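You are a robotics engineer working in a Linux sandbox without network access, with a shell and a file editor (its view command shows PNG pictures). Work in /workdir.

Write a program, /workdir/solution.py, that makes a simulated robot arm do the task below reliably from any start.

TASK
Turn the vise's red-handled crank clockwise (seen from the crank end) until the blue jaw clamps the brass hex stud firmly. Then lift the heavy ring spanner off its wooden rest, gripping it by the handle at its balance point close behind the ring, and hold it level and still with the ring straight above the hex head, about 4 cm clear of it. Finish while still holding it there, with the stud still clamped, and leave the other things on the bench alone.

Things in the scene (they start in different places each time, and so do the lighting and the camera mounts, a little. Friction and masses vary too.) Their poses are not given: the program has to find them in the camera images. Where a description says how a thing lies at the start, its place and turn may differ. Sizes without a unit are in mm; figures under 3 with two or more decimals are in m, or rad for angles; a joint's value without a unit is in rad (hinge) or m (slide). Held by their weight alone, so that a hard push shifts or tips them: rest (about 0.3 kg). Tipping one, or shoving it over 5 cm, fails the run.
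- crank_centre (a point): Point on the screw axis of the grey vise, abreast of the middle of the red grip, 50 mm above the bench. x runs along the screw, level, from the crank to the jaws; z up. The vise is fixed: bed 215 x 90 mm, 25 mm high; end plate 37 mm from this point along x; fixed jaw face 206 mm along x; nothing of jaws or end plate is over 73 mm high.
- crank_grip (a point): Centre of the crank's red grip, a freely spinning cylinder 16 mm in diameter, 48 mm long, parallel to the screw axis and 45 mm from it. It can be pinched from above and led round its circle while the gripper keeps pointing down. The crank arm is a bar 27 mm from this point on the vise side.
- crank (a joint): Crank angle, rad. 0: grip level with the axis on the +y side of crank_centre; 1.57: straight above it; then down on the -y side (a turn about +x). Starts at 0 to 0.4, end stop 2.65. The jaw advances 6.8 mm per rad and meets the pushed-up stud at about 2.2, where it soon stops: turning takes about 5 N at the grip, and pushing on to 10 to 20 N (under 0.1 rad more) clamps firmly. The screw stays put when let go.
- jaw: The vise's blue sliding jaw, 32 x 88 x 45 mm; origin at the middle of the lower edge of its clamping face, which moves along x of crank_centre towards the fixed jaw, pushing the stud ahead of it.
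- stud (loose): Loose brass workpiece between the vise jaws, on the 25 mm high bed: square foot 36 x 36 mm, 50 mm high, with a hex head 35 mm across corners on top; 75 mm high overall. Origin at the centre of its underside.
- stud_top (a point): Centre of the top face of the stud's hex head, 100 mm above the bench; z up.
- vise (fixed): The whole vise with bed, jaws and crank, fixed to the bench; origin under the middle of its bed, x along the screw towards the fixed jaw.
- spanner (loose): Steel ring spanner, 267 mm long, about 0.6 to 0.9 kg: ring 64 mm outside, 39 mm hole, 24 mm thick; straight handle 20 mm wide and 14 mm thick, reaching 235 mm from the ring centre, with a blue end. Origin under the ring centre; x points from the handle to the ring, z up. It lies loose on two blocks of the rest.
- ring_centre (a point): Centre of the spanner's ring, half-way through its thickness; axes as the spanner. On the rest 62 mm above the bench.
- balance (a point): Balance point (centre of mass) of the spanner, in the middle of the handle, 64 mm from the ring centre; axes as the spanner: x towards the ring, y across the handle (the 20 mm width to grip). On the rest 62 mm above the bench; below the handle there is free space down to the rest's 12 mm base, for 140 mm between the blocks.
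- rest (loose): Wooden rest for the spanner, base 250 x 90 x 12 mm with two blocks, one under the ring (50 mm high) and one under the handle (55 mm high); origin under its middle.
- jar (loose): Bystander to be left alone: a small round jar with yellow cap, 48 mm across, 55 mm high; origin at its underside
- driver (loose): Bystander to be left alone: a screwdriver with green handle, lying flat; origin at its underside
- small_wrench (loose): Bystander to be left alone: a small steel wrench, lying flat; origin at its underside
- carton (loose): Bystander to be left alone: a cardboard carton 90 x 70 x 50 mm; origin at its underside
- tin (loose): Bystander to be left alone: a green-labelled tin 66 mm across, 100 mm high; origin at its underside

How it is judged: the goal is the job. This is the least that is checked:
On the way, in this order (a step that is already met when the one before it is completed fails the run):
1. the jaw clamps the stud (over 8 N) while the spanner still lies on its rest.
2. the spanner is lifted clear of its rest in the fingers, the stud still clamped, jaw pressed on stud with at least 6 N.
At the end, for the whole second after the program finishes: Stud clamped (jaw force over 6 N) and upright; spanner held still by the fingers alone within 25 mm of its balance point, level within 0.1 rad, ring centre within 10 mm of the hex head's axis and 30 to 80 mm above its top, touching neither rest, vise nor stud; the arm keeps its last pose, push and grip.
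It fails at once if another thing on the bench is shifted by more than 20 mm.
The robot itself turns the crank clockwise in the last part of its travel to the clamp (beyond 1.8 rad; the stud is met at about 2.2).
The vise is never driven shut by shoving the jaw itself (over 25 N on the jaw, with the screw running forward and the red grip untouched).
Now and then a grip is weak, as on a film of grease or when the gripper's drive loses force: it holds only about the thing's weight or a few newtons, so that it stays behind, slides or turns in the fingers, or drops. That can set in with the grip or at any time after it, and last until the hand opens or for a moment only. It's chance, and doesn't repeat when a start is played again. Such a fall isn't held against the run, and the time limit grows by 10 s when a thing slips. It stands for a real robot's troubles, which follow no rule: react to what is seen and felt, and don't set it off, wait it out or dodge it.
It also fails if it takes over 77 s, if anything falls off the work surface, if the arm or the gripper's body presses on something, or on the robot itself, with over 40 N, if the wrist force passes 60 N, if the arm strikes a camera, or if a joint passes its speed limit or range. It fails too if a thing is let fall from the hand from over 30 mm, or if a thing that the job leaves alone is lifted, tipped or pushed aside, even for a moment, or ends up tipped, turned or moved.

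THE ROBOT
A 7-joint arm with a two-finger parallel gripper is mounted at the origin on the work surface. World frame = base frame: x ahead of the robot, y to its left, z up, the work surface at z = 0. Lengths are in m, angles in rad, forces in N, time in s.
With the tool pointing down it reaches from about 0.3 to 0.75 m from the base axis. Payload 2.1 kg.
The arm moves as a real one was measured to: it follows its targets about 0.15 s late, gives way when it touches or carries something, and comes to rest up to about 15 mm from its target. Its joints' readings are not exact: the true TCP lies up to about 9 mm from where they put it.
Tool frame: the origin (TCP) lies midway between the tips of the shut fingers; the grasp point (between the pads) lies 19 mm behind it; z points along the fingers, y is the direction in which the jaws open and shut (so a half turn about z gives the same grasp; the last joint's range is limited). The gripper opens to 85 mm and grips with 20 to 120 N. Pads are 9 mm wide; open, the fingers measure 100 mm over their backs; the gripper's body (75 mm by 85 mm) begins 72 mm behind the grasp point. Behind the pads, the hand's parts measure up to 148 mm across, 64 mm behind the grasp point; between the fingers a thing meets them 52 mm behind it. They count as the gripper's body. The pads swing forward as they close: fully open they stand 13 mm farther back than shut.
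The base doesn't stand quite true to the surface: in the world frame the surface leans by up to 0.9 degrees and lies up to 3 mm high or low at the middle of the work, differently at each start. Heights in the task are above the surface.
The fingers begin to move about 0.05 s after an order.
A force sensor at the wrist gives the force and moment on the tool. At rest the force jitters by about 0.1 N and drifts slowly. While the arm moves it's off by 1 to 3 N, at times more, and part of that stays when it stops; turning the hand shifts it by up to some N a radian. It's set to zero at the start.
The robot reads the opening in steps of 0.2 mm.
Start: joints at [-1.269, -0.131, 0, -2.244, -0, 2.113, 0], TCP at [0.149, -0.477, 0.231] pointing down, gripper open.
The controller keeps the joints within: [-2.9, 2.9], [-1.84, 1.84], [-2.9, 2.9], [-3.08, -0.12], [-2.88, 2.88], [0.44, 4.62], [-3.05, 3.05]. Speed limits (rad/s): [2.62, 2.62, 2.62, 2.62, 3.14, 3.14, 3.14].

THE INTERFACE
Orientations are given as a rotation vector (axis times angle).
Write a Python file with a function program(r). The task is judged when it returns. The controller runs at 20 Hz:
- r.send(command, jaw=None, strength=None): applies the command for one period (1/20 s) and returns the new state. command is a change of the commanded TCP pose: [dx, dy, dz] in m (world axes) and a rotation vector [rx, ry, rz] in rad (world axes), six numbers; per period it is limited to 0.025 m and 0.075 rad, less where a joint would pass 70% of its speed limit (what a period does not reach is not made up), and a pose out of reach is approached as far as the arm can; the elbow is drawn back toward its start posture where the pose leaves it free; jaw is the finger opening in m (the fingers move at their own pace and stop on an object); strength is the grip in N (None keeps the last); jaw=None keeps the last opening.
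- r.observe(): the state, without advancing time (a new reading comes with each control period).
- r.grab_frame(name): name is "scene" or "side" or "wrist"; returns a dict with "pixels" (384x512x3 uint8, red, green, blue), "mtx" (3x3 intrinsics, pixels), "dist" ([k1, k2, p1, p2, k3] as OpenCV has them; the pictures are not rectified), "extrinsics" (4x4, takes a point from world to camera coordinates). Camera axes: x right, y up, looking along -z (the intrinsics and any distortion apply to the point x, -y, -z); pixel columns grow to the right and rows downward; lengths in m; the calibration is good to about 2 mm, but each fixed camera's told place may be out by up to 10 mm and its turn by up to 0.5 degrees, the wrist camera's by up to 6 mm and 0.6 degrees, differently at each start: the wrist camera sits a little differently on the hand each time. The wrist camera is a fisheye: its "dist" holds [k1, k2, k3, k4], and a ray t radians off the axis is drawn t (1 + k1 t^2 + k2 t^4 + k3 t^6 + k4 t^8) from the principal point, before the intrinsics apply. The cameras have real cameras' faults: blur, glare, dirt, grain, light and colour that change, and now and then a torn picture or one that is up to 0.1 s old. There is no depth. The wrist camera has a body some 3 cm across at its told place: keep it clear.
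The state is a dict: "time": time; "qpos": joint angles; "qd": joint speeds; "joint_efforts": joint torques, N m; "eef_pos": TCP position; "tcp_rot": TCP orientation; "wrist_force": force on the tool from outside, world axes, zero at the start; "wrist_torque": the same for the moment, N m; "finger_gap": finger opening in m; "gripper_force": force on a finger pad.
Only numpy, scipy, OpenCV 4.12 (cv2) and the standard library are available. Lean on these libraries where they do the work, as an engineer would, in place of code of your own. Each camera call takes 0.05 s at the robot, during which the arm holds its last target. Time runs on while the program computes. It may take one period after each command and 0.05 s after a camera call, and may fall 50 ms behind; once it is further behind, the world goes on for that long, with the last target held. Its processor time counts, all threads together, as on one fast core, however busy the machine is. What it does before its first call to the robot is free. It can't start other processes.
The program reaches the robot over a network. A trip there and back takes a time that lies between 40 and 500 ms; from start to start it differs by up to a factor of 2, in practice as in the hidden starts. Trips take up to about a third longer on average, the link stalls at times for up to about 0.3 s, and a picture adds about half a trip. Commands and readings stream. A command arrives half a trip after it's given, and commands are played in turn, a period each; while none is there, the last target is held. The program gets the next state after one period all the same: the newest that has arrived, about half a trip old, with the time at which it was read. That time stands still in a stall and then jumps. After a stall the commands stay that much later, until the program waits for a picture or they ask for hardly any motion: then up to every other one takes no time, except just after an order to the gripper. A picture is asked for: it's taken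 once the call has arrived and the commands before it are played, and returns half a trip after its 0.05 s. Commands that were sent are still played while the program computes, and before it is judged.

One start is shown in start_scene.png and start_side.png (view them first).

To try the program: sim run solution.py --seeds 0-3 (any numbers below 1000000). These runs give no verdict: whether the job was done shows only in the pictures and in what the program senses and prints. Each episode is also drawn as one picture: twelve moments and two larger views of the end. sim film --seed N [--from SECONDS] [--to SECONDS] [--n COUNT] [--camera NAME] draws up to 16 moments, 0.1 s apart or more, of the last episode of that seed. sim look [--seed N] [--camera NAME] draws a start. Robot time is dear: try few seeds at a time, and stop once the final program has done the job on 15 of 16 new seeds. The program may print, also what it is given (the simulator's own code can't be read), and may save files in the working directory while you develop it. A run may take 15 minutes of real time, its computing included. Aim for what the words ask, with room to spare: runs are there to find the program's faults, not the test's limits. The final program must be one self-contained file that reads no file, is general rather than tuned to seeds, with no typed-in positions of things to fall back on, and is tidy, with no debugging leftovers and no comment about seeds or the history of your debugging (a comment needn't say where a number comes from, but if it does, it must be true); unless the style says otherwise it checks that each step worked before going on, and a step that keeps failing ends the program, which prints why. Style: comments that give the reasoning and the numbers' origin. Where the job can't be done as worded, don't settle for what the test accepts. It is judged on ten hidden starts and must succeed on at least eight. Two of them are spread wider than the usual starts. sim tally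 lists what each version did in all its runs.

```bash
cd /workdir; ls -la; sim --help; nproc; python3 -c "import scipy,cv2;print(scipy.__version__,cv2.__version__)"
```

View /workdir/start_scene.png

View /workdir/start_side.png

```text
total 560
drwxr-xr-x  3 agent agent   4096 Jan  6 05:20 .
drwxr-xr-x 23 root  root    4096 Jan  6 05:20 ..
drwxr-xr-x  2 agent agent   4096 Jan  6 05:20 pics
-rw-r--r--  1 agent agent 289517 Jan  1  1970 start_scene.png
-rw-r--r--  1 agent agent 267445 Jan  1  1970 start_side.png
usage: sim [-h] {run,look,film,tally} ...

positional arguments:
  {run,look,film,tally}

options:
  -h, --help            show this help message and exit
4
1.16.1 4.12.0
```

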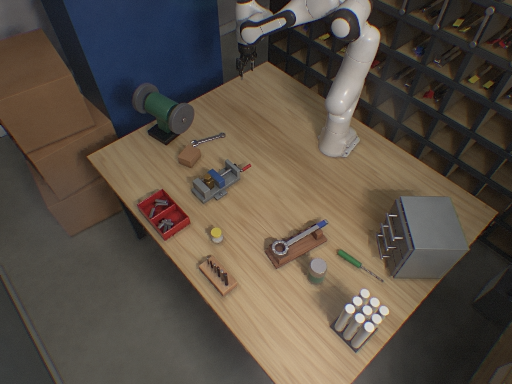

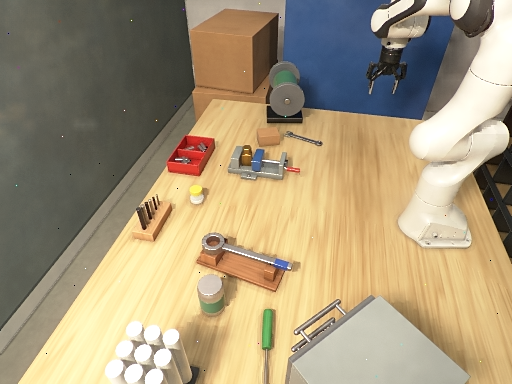

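```bash
cd /workdir; for c in run look film tally; do sim $c --help; done; ls pics; sim look --seed 1; sim look --seed 2 --camera wrist; sim tally
```

```text
usage: sim run [-h] [--seeds SEEDS] [--film] program

positional arguments:
  program

options:
  -h, --help     show this help message and exit
  --seeds SEEDS
  --film
usage: sim look [-h] [--seed SEED] [--camera CAMERA]

options:
  -h, --help       show this help message and exit
  --seed SEED
  --camera CAMERA
usage: sim film [-h] [--seed SEED] [--from START] [--to STOP] [--n N]
                [--camera CAMERA]

options:
  -h, --help       show this help message and exit
  --seed SEED
  --from START
  --to STOP
  --n N
  --camera CAMERA
usage: sim tally [-h] [program]

positional arguments:
  program

options:
  -h, --help  show this help message and exit
picture: /workdir/pics/look_1.png
picture: /workdir/pics/look_2.png
no runs yet
```

View /workdir/pics/look_1.png

View /workdir/pics/look_2.png

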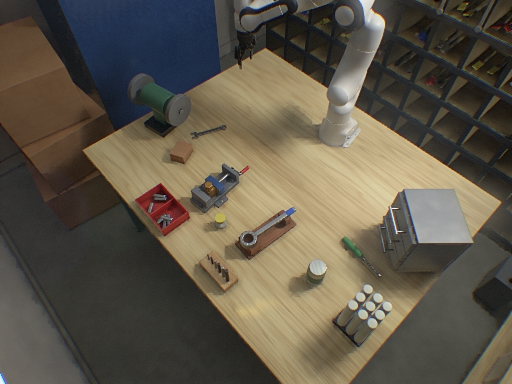

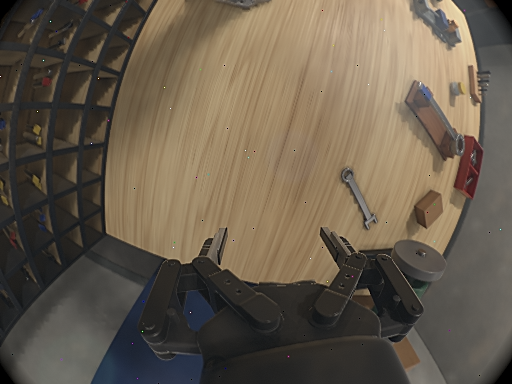

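```bash
cd /workdir; for s in 2 3 4 5 6 7 8 9 10 11 12 13; do sim look --seed $s >/dev/null; done; python3 -c "
import cv2,numpy as np
ims=[cv2.imread(f'pics/look_{s}.png') for s in range(2,14)]
print(ims[0].shape)
cv2.imwrite('m.png',np.vstack([np.hstack(ims[i:i+4]) for i in (0,4,8)]))"
```

View /workdir/m.png

```text
(384, 512, 3)
```

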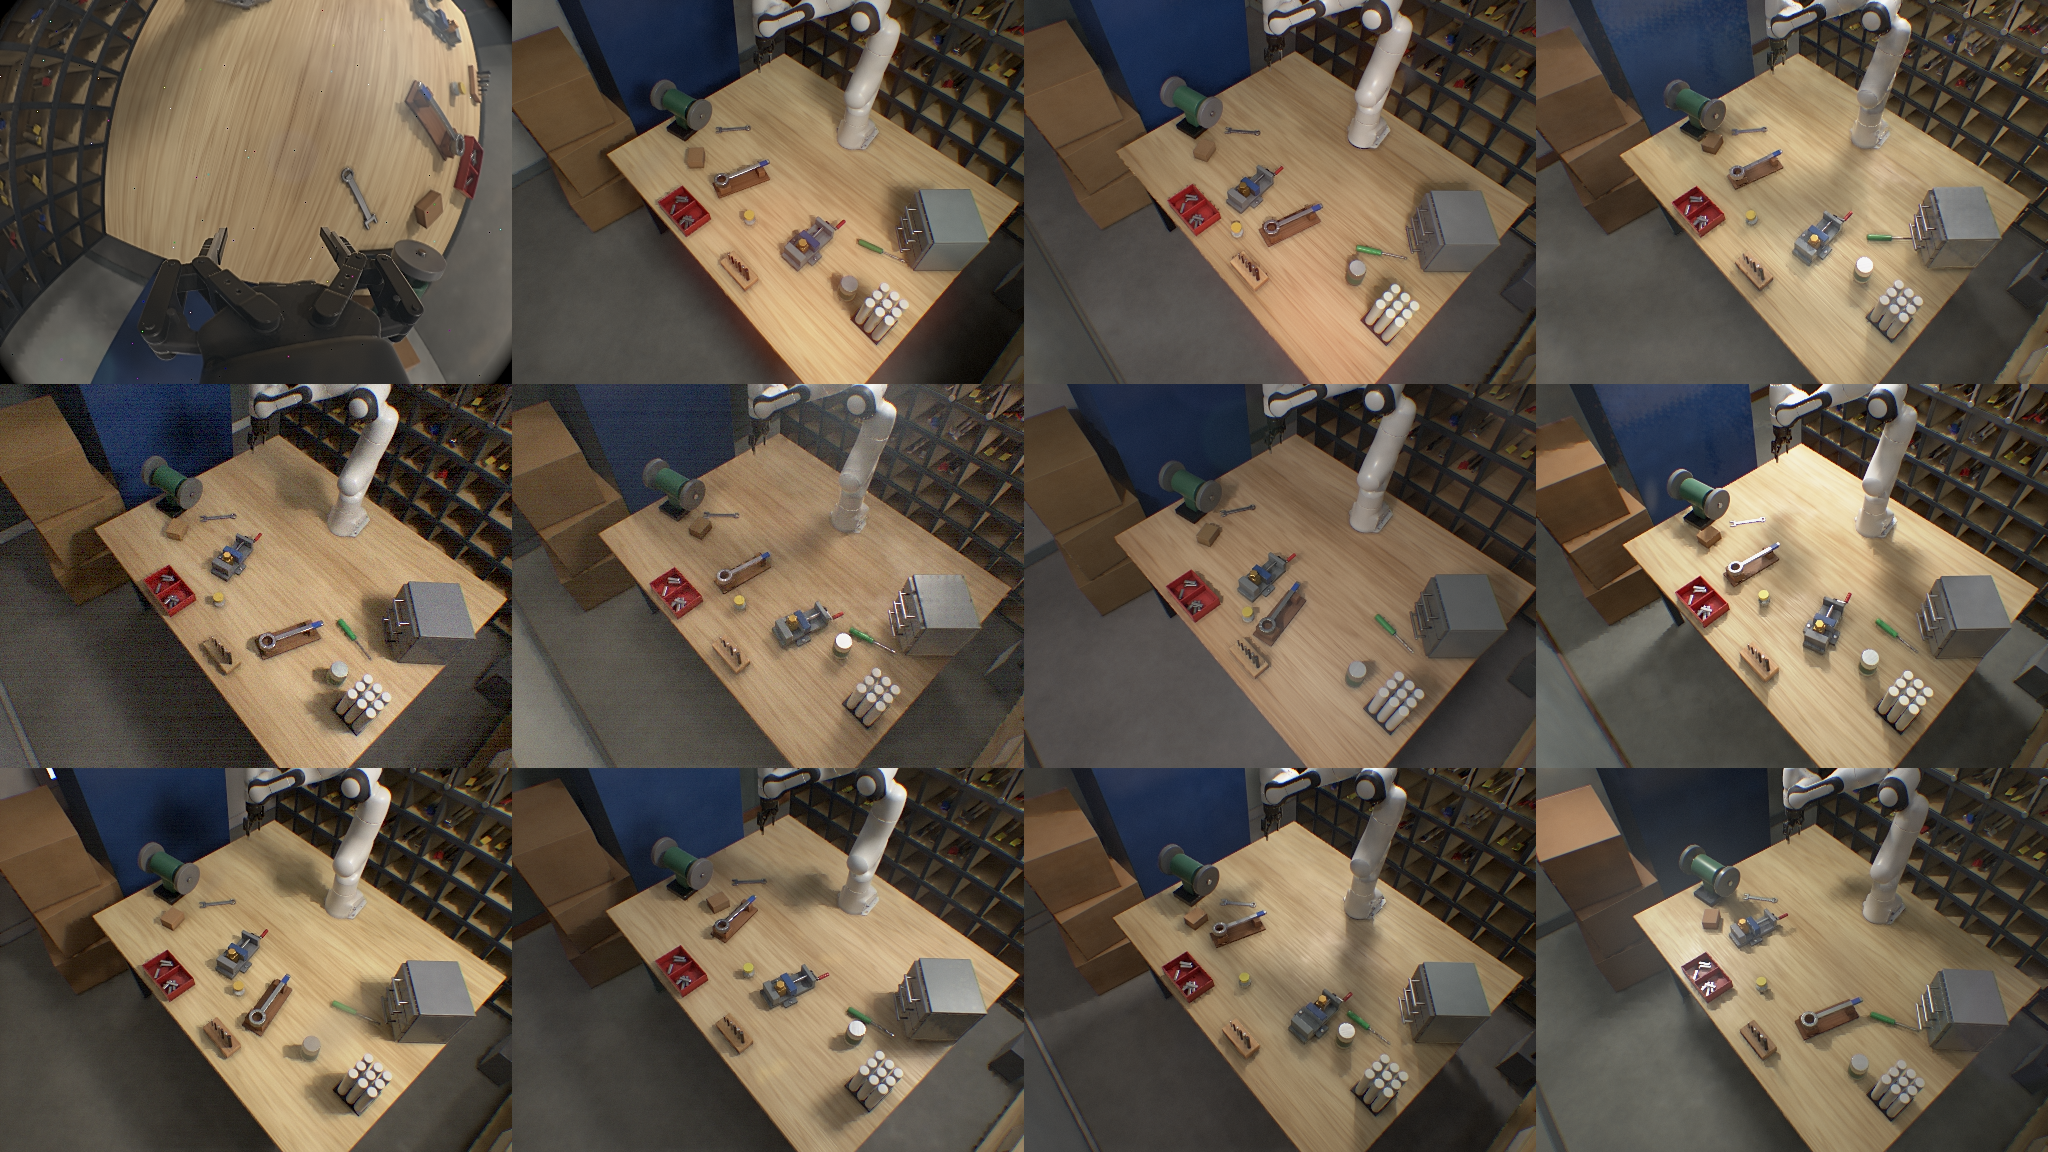

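```bash
cd /workdir; mkdir -p data; cat > explore.py <<'E'
import numpy as np, pickle, time, os
from scipy.spatial.transform import Rotation as R
def program(r):
    log=[];fr=[]
    s=r.observe(); print(s)
    cp=np.array(s['eef_pos']); cR=R.from_rotvec(s['tcp_rot'])
    def send(d,**k):
        s=r.send(d,**k); log.append((cp.copy(),cR.as_rotvec(),s)); return s
    def grab(n):
        t=r.observe()['time']; f=r.grab_frame(n); s=r.observe(); fr.append((n,f,s)); print(n,t,s['time'])
    def move(p,Rt,T,hold=10):
        nonlocal cp,cR
        p0=cp.copy();R0=cR;w=(Rt*R0.inv()).as_rotvec();n=int(T*20)
        for i in range(1,n+1):
            u=i/n;u=u*u*(3-2*u)
            q=p0+(np.array(p)-p0)*u;Q=R.from_rotvec(w*u)*R0
            d=np.r_[q-cp,(Q*cR.inv()).as_rotvec()];cp=q;cR=Q;send(d)
        for i in range(hold): s=send(np.zeros(6))
        print('at',p,np.round(s['eef_pos']-cp,4),np.round((R.from_rotvec(s['tcp_rot'])*cR.inv()).as_rotvec(),3),np.round(s['qpos'],2),np.round(s['wrist_force'],1))
    for n in('scene','side','wrist'): grab(n)
    R0=cR
    def Y(a): return R.from_rotvec([0,0,a+1.269])*R0
    move([.45,-.2,.25],Y(0),2);grab('wrist')
    move([.45,0,.25],Y(0),1);grab('wrist')
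    move([.45,.2,.25],Y(0),1);grab('wrist')
    move([.55,.2,.16],Y(0),1);grab('wrist');grab('scene');grab('side')
    move([.55,-.2,.16],Y(0),2);grab('wrist');grab('scene');grab('side')
    move([.42,-.2,.16],Y(0),1);grab('wrist')
    move([.42,.2,.16],Y(0),2);grab('wrist')
    for i in range(20): send(np.zeros(6),jaw=0.0)
    grab('wrist')
    k=len(os.listdir('data'))
    pickle.dump((log,fr),open(f'data/e{k}.pkl','wb'))
E
sim run explore.py --seeds 0-0; ls data pics
```

```text
seed 0: ran (18.02 s)
  peaks (forces smoothed over 0.04 s; joint_speed as a share of its limit): {'wrist_N': 1.88, 'joint_speed': 0.24}
  printed:
    {'time': 0.0, 'qpos': array([-1.26901106e+00, -1.28551511e-01,  2.16161859e-05, -2.24353470e+00,
           -2.37569626e-07,  2.11272367e+00,  2.11944987e-05]), 'qd': array([-0.00133166, -0.00128412, -0.0013248 , -0.00062259,  0.00066581,
            0.00172966,  0.0002283 ]), 'joint_efforts': array([-9.14765579e-02, -2.66768659e+01, -1.67626702e-01,  2.35237949e+01,
            6.81911349e-01,  2.47747392e+00, -8.51010317e-03]), 'eef_pos': array([ 0.14858599, -0.47728318,  0.23012209]), 'tcp_rot': array([-2.52905102,  1.86147752,  0.00286003]), 'wrist_force': array([0., 0., 0.]), 'wrist_torque': array([-0.00430941, -0.00278749, -0.00648204]), 'gripper_force': 0.0, 'finger_gap': 0.08541}
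    scene 0.0 0.1083
    side 0.1083 0.25
    wrist 0.25 0.4
    at [0.45, -0.2, 0.25] [ 0.002  -0.001  -0.0022] [-0.009 -0.024 -0.021] [-0.69 -0.19  0.26 -2.26  0.06  2.1  -0.44] [-1.2 -0.8 -0.1]
    wrist 2.8917 3.0417
    at [0.45, 0, 0.25] [ 0.0041 -0.0029 -0.0005] [-0.005 -0.008  0.019] [-0.35 -0.31  0.33 -2.36  0.11  2.07 -0.11] [-1.  -0.5 -0.2]
    wrist 4.5333 4.675
    at [0.45, 0.2, 0.25] [-0.0025 -0.0009 -0.0013] [ 0.01  -0.003  0.015] [ 0.   -0.2   0.39 -2.25  0.1   2.07  0.33] [-1.1 -0.4 -0.1]
    wrist 6.1833 6.3167
    at [0.55, 0.2, 0.16] [-0.0039  0.0011 -0.0021] [0.012 0.01  0.017] [ 0.14  0.2   0.22 -2.04 -0.03  2.22  0.36] [-1.  -0.1 -0.2]
    wrist 7.825 7.9583
    scene 7.9583 8.1
    side 8.1 8.25
    at [0.55, -0.2, 0.16] [-0.0035 -0.0014 -0.0008] [-0.016 -0.002 -0.011] [-0.23  0.19 -0.12 -2.05  0.01  2.24 -0.34] [-1.3 -0.4  0.3]
    wrist 10.75 10.9417
    scene 10.9417 11.0833
    side 11.0833 11.225
    at [0.42, -0.2, 0.16] [-0.0012  0.0032 -0.0002] [ 0.017  0.015 -0.021] [-0.33 -0.13 -0.11 -2.43 -0.01  2.28 -0.42] [-0.9 -0.3 -0.2]
    wrist 12.7167 12.8583
    at [0.42, 0.2, 0.16] [-0.0052 -0.0018  0.0002] [0.006 0.008 0.015] [ 0.12 -0.16  0.32 -2.46  0.08  2.3   0.37] [-1.2 -0.7 -0. ]
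    wrist 15.3667 15.5
    wrist 16.5 16.7
seed 0 drawn, picture: /workdir/pics/film_1_0.png
1 run
data:
e0.pkl

pics:
film_1_0.png
look_1.png
look_10.png
look_11.png
look_12.png
look_13.png
look_14.png
look_2.png
look_3.png
look_4.png
look_5.png
look_6.png
look_7.png
look_8.png
look_9.png
```

```bash
cd /workdir; cat > v.py <<'E'
import pickle,numpy as np,cv2,sys
from scipy.spatial.transform import Rotation as R
np.set_printoptions(precision=4,suppress=True,linewidth=150)
log,fr=pickle.load(open('data/e0.pkl','rb'))
ims=[]
for n,f,s in fr:
    T=np.linalg.inv(f['extrinsics'])
    if len(ims)<3: print(n,f.keys(),f['mtx'],f['dist'],T,sep='\n')
    if n=='wrist':
        E=np.eye(4);E[:3,:3]=R.from_rotvec(s['tcp_rot']).as_matrix();E[:3,3]=s['eef_pos']
        X=np.linalg.inv(E)@T;print(X[:3,3],R.from_matrix(X[:3,:3]).as_rotvec())
    ims.append(f['pixels'][...,::-1])
print(X)
w=[i for i,(n,_,_) in zip(ims,fr) if n=='wrist'][1:]
cv2.imwrite('m.png',np.vstack([np.hstack(w[i:i+4]) for i in (0,4)]))
import matplotlib; matplotlib.use('Agg'); import matplotlib.pyplot as plt
t=np.array([l[2]['time'] for l in log]);c=np.array([l[0] for l in log]);p=np.array([l[2]['eef_pos'] for l in log]);F=np.array([l[2]['wrist_force'] for l in log])
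er=np.array([(R.from_rotvec(l[2]['tcp_rot'])*R.from_rotvec(l[1]).inv()).as_rotvec() for l in log])
fig,a=plt.subplots(4,figsize=(16,12));a[0].plot(t,c,'--');a[0].plot(t,p);a[1].plot(t,p-c);a[1].set_ylim(-.02,.02);a[2].plot(t,F);a[3].plot(t,er);a[3].set_ylim(-.05,.05);plt.savefig('p.png')
print([(round(l[2]['time'],2),l[2]['finger_gap']) for l in log[-20:]])
E
python3 v.py
```

View /workdir/m.png

View /workdir/pics/film_1_0.png

```text
scene
dict_keys(['pixels', 'mtx', 'dist', 'extrinsics'])
[[368.848    0.     257.58  ]
 [  0.     368.7307 191.2493]
 [  0.       0.       1.    ]]
[ 0.0076 -0.0499 -0.0001 -0.0005  0.0331]
[[-0.7512 -0.5397  0.3801  1.1195]
 [ 0.6599 -0.6283  0.412   0.6729]
 [ 0.0164  0.5603  0.8281  1.3811]
 [ 0.      0.      0.      1.    ]]
side
dict_keys(['pixels', 'mtx', 'dist', 'extrinsics'])
[[345.6907   0.     259.2227]
 [  0.     345.2533 191.7293]
 [  0.       0.       1.    ]]
[-0.0562  0.0644  0.0006  0.0008 -0.0208]
[[-0.9716  0.1659 -0.1685  0.3521]
 [-0.2359 -0.6306  0.7394  0.8551]
 [ 0.0164  0.7581  0.6519  0.8272]
 [ 0.      0.      0.      1.    ]]
wrist
dict_keys(['pixels', 'mtx', 'dist', 'extrinsics'])
[[198.384    0.     254.6552]
 [  0.     198.4864 191.4264]
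 [  0.       0.       1.    ]]
[-0.0232  0.0014 -0.0012 -0.0002]
[[ 0.9548 -0.2854 -0.0831  0.1096]
 [ 0.2973  0.9173  0.2649 -0.407 ]
 [ 0.0006 -0.2776  0.9607  0.402 ]
 [ 0.      0.      0.      1.    ]]
[-0.0791  0.0164 -0.1717] [ 2.0697 -2.0696 -0.2961]
[-0.0793  0.0166 -0.1716] [ 2.0703 -2.0686 -0.2942]
[-0.079   0.017  -0.1716] [ 2.0686 -2.0691 -0.2933]
[-0.0788  0.0169 -0.1714] [ 2.0705 -2.0695 -0.2955]
[-0.0792  0.0162 -0.1718] [ 2.07   -2.0704 -0.2972]
[-0.0791  0.0163 -0.1717] [ 2.0693 -2.0697 -0.2954]
[-0.0792  0.0164 -0.1716] [ 2.07   -2.0694 -0.2964]
[-0.079   0.0166 -0.1715] [ 2.07   -2.0695 -0.2957]
[-0.0791  0.0164 -0.1717] [ 2.0697 -2.0695 -0.2961]
[[ 0.     -0.96   -0.2798 -0.0791]
 [-1.     -0.0002  0.0006  0.0164]
 [-0.0006  0.2798 -0.96   -0.1717]
 [ 0.      0.      0.      1.    ]]
Traceback (most recent call last):
  File "/workdir/v.py", line 16, in <module>
    import matplotlib; matplotlib.use('Agg'); import matplotlib.pyplot as plt
    ^^^^^^^^^^^^^^^^^
ModuleNotFoundError: No module named 'matplotlib'
```

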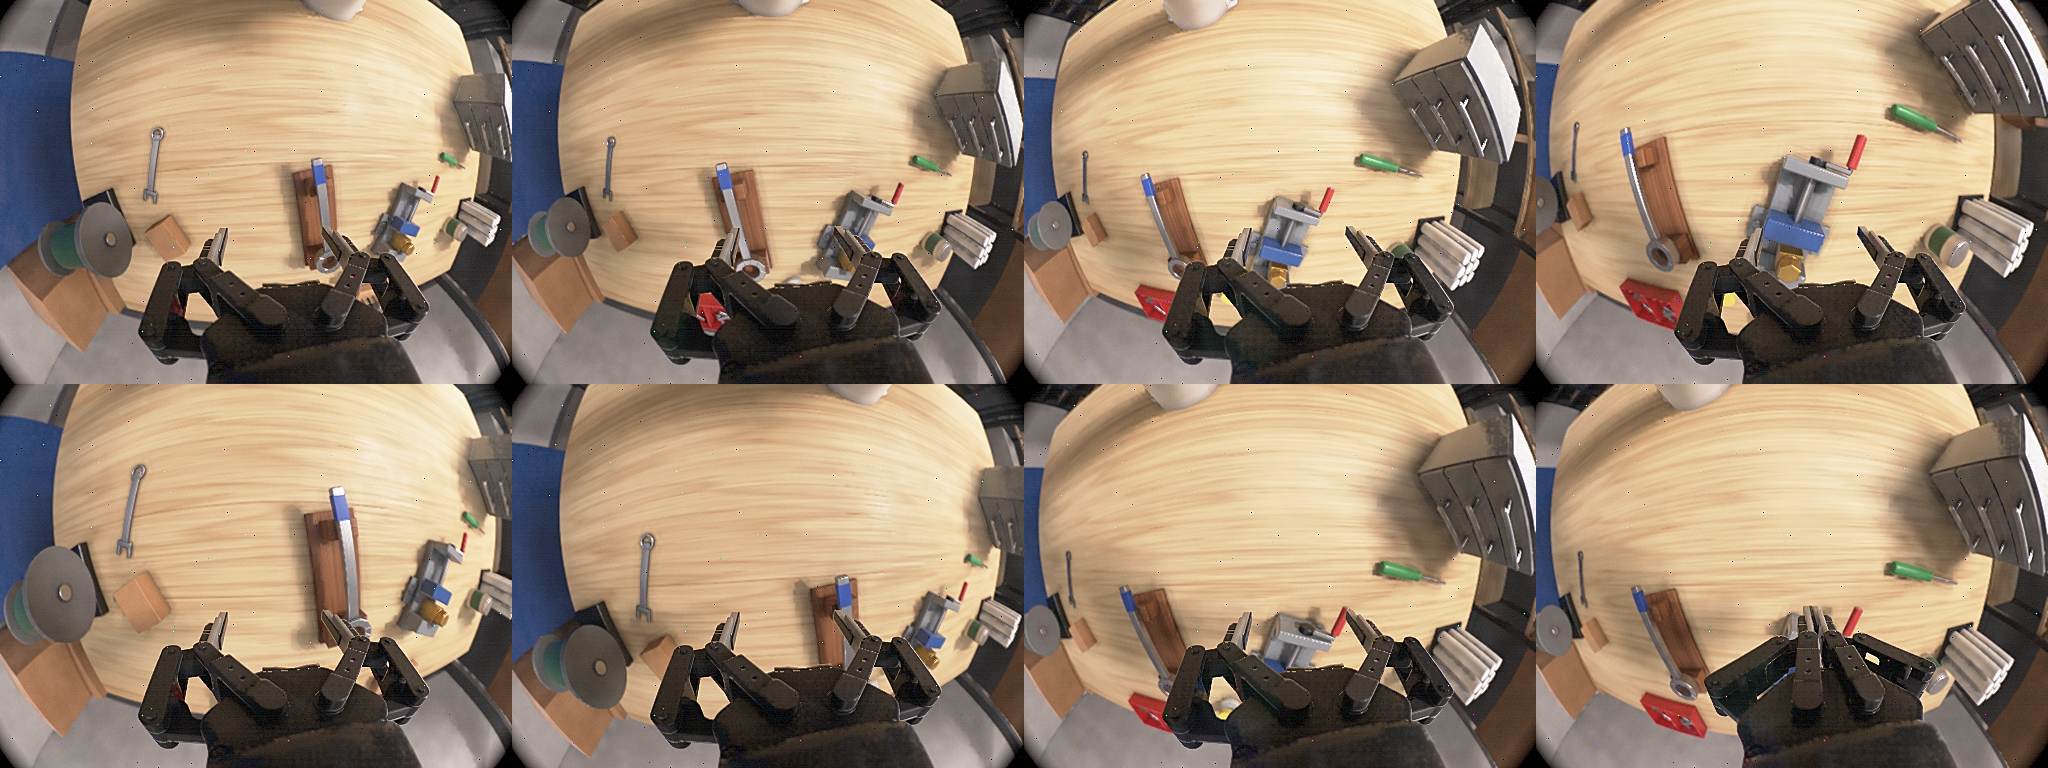

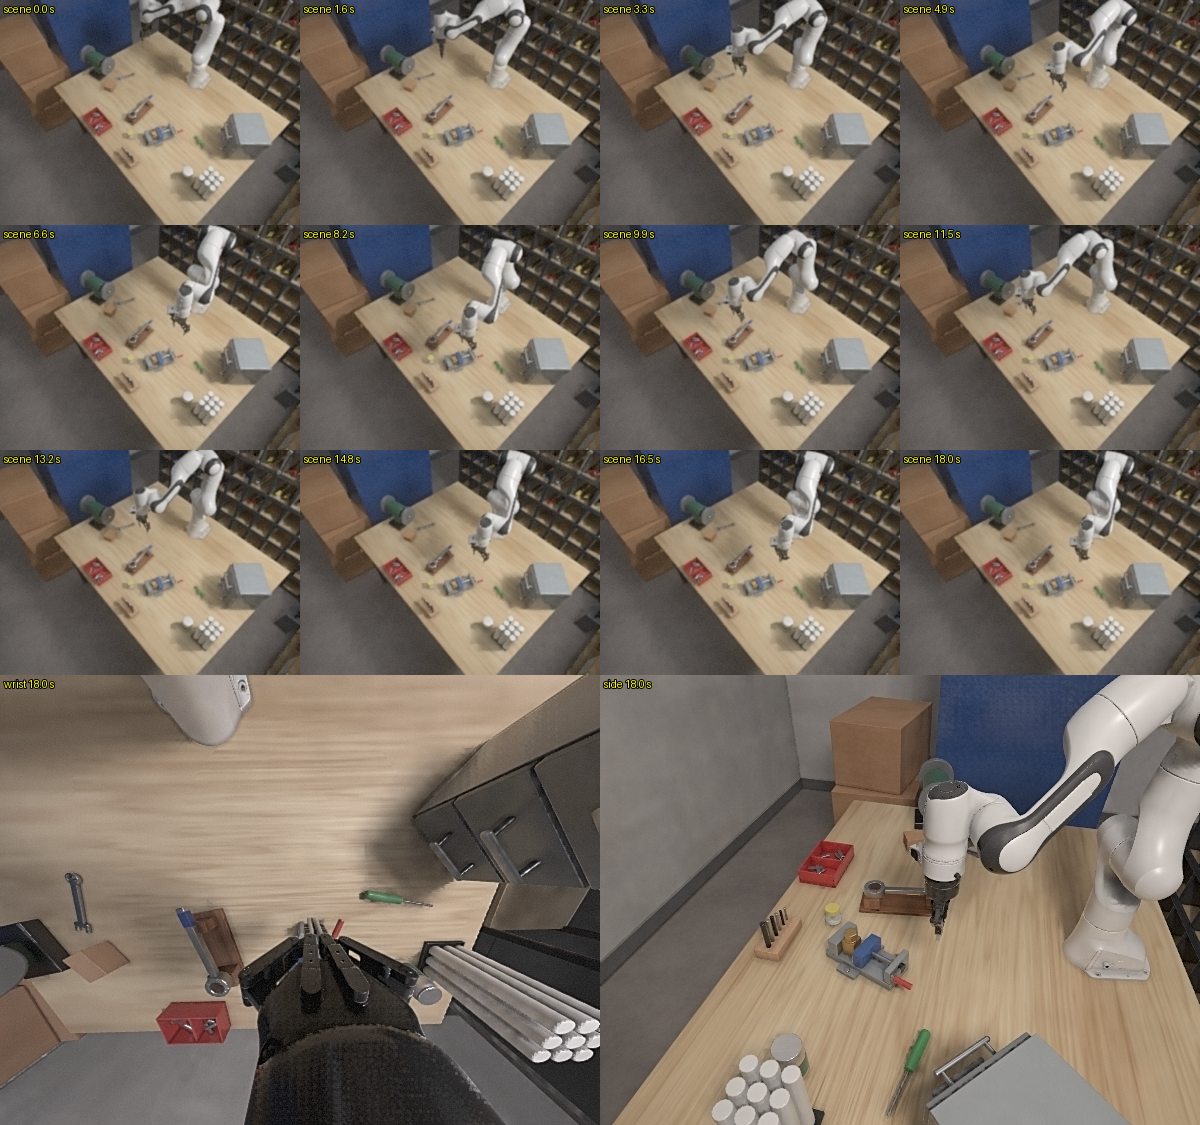

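```bash
cd /workdir; for s in 20 21 22 23 24 25; do sim look --seed $s --camera wrist >/dev/null; done; cat > v.py <<'E'
import pickle,numpy as np,cv2,sys
from scipy.spatial.transform import Rotation as R
np.set_printoptions(precision=4,suppress=True,linewidth=150)
log,fr=pickle.load(open('data/e0.pkl','rb'))
w=[f['pixels'][...,::-1] for n,f,s in fr if n=='wrist']
z=lambda a,k=5:cv2.resize(a,None,fx=k,fy=k,interpolation=cv2.INTER_CUBIC)
sd=[f['pixels'][...,::-1] for n,f,s in fr if n=='side']
cv2.imwrite('m.png',np.hstack([z(w[4][120:300,200:350]),z(w[5][90:270,280:380]),z(w[4][120:300,70:180])]))
ims=[cv2.imread(f'pics/look_{s}.png')[210:340,190:390] for s in range(20,26)]
cv2.imwrite('p.png',np.vstack([np.hstack([z(i,3) for i in ims[k:k+3]]) for k in (0,3)]))
for l in log[35:85]: print(round(l[2]['time'],3),l[0],l[2]['eef_pos']-l[0],l[2]['wrist_force'].round(1),l[2]['wrist_torque'].round(3))
print([(round(l[2]['time'],2),l[2]['finger_gap'],l[2]['gripper_force']) for l in log[-20:]])
E
python3 v.py
```

View /workdir/m.png

View /workdir/p.png

```text
[ WARN:0@0.967] global loadsave.cpp:275 findDecoder imread_('pics/look_21.png'): can't open/read file: check file path/integrity
Traceback (most recent call last):
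  File "/workdir/v.py", line 9, in <module>
    ims=[cv2.imread(f'pics/look_{s}.png')[210:340,190:390] for s in range(20,26)]
         ~~~~~~~~~~~~~~~~~~~~~~~~~~~~~~~~^^^^^^^^^^^^^^^^^
TypeError: 'NoneType' object is not subscriptable
```

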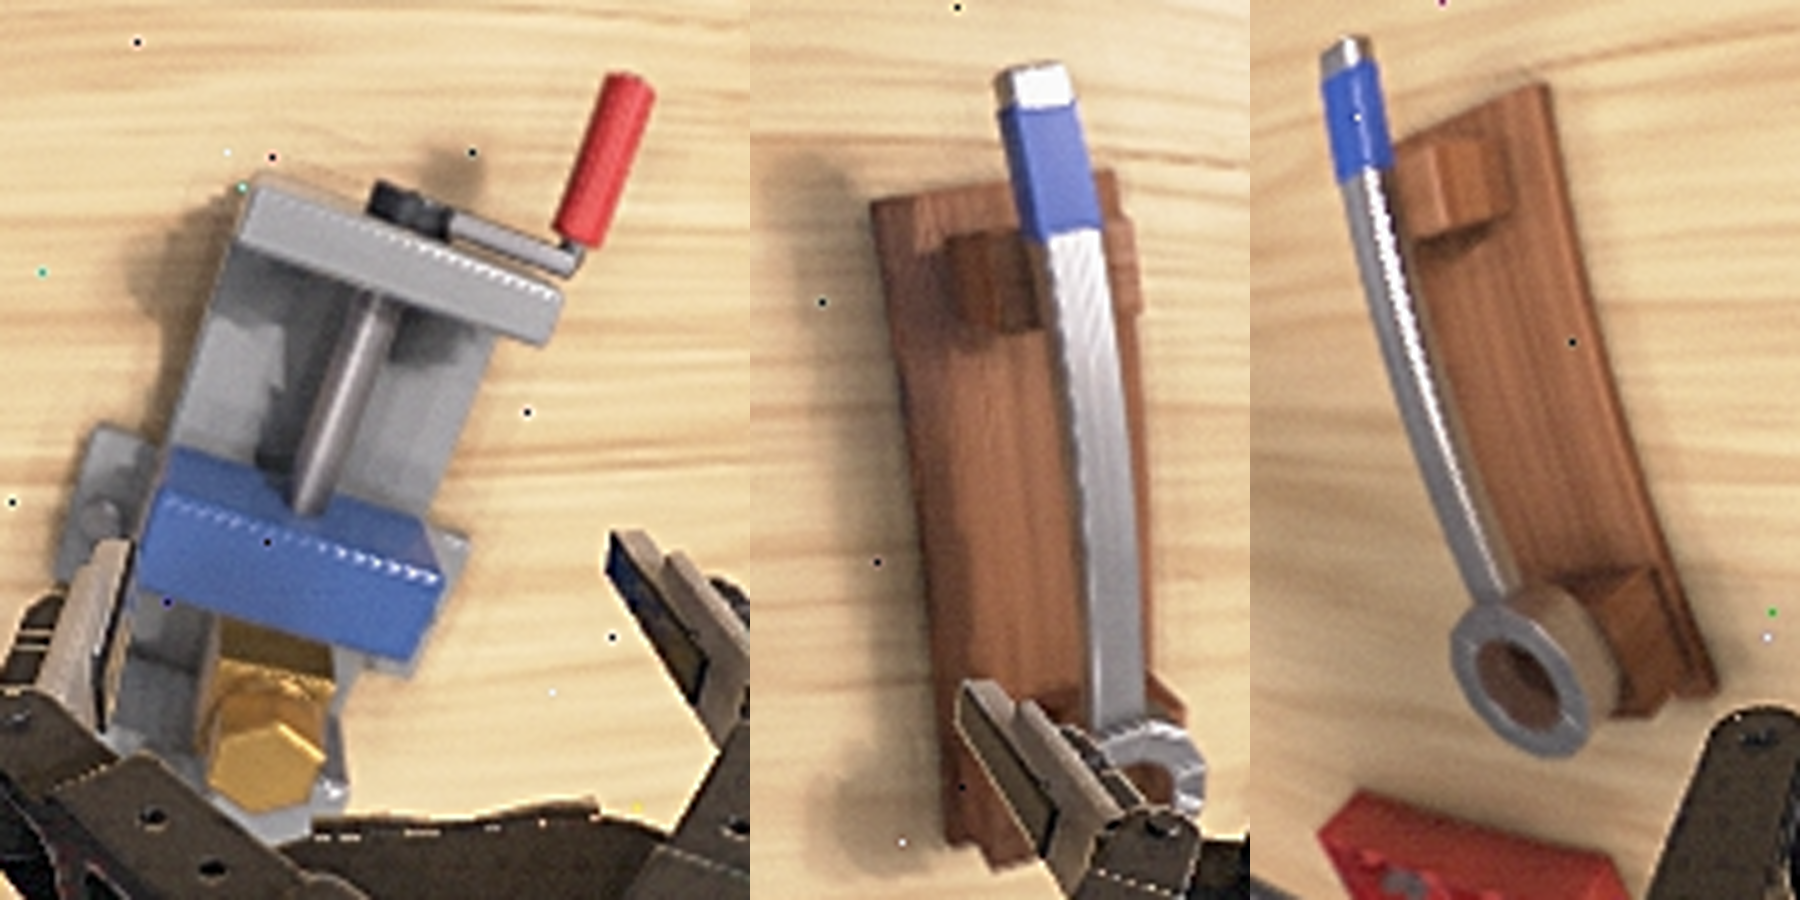

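```text
The path /workdir/p.png does not exist. Please provide a valid path.
```

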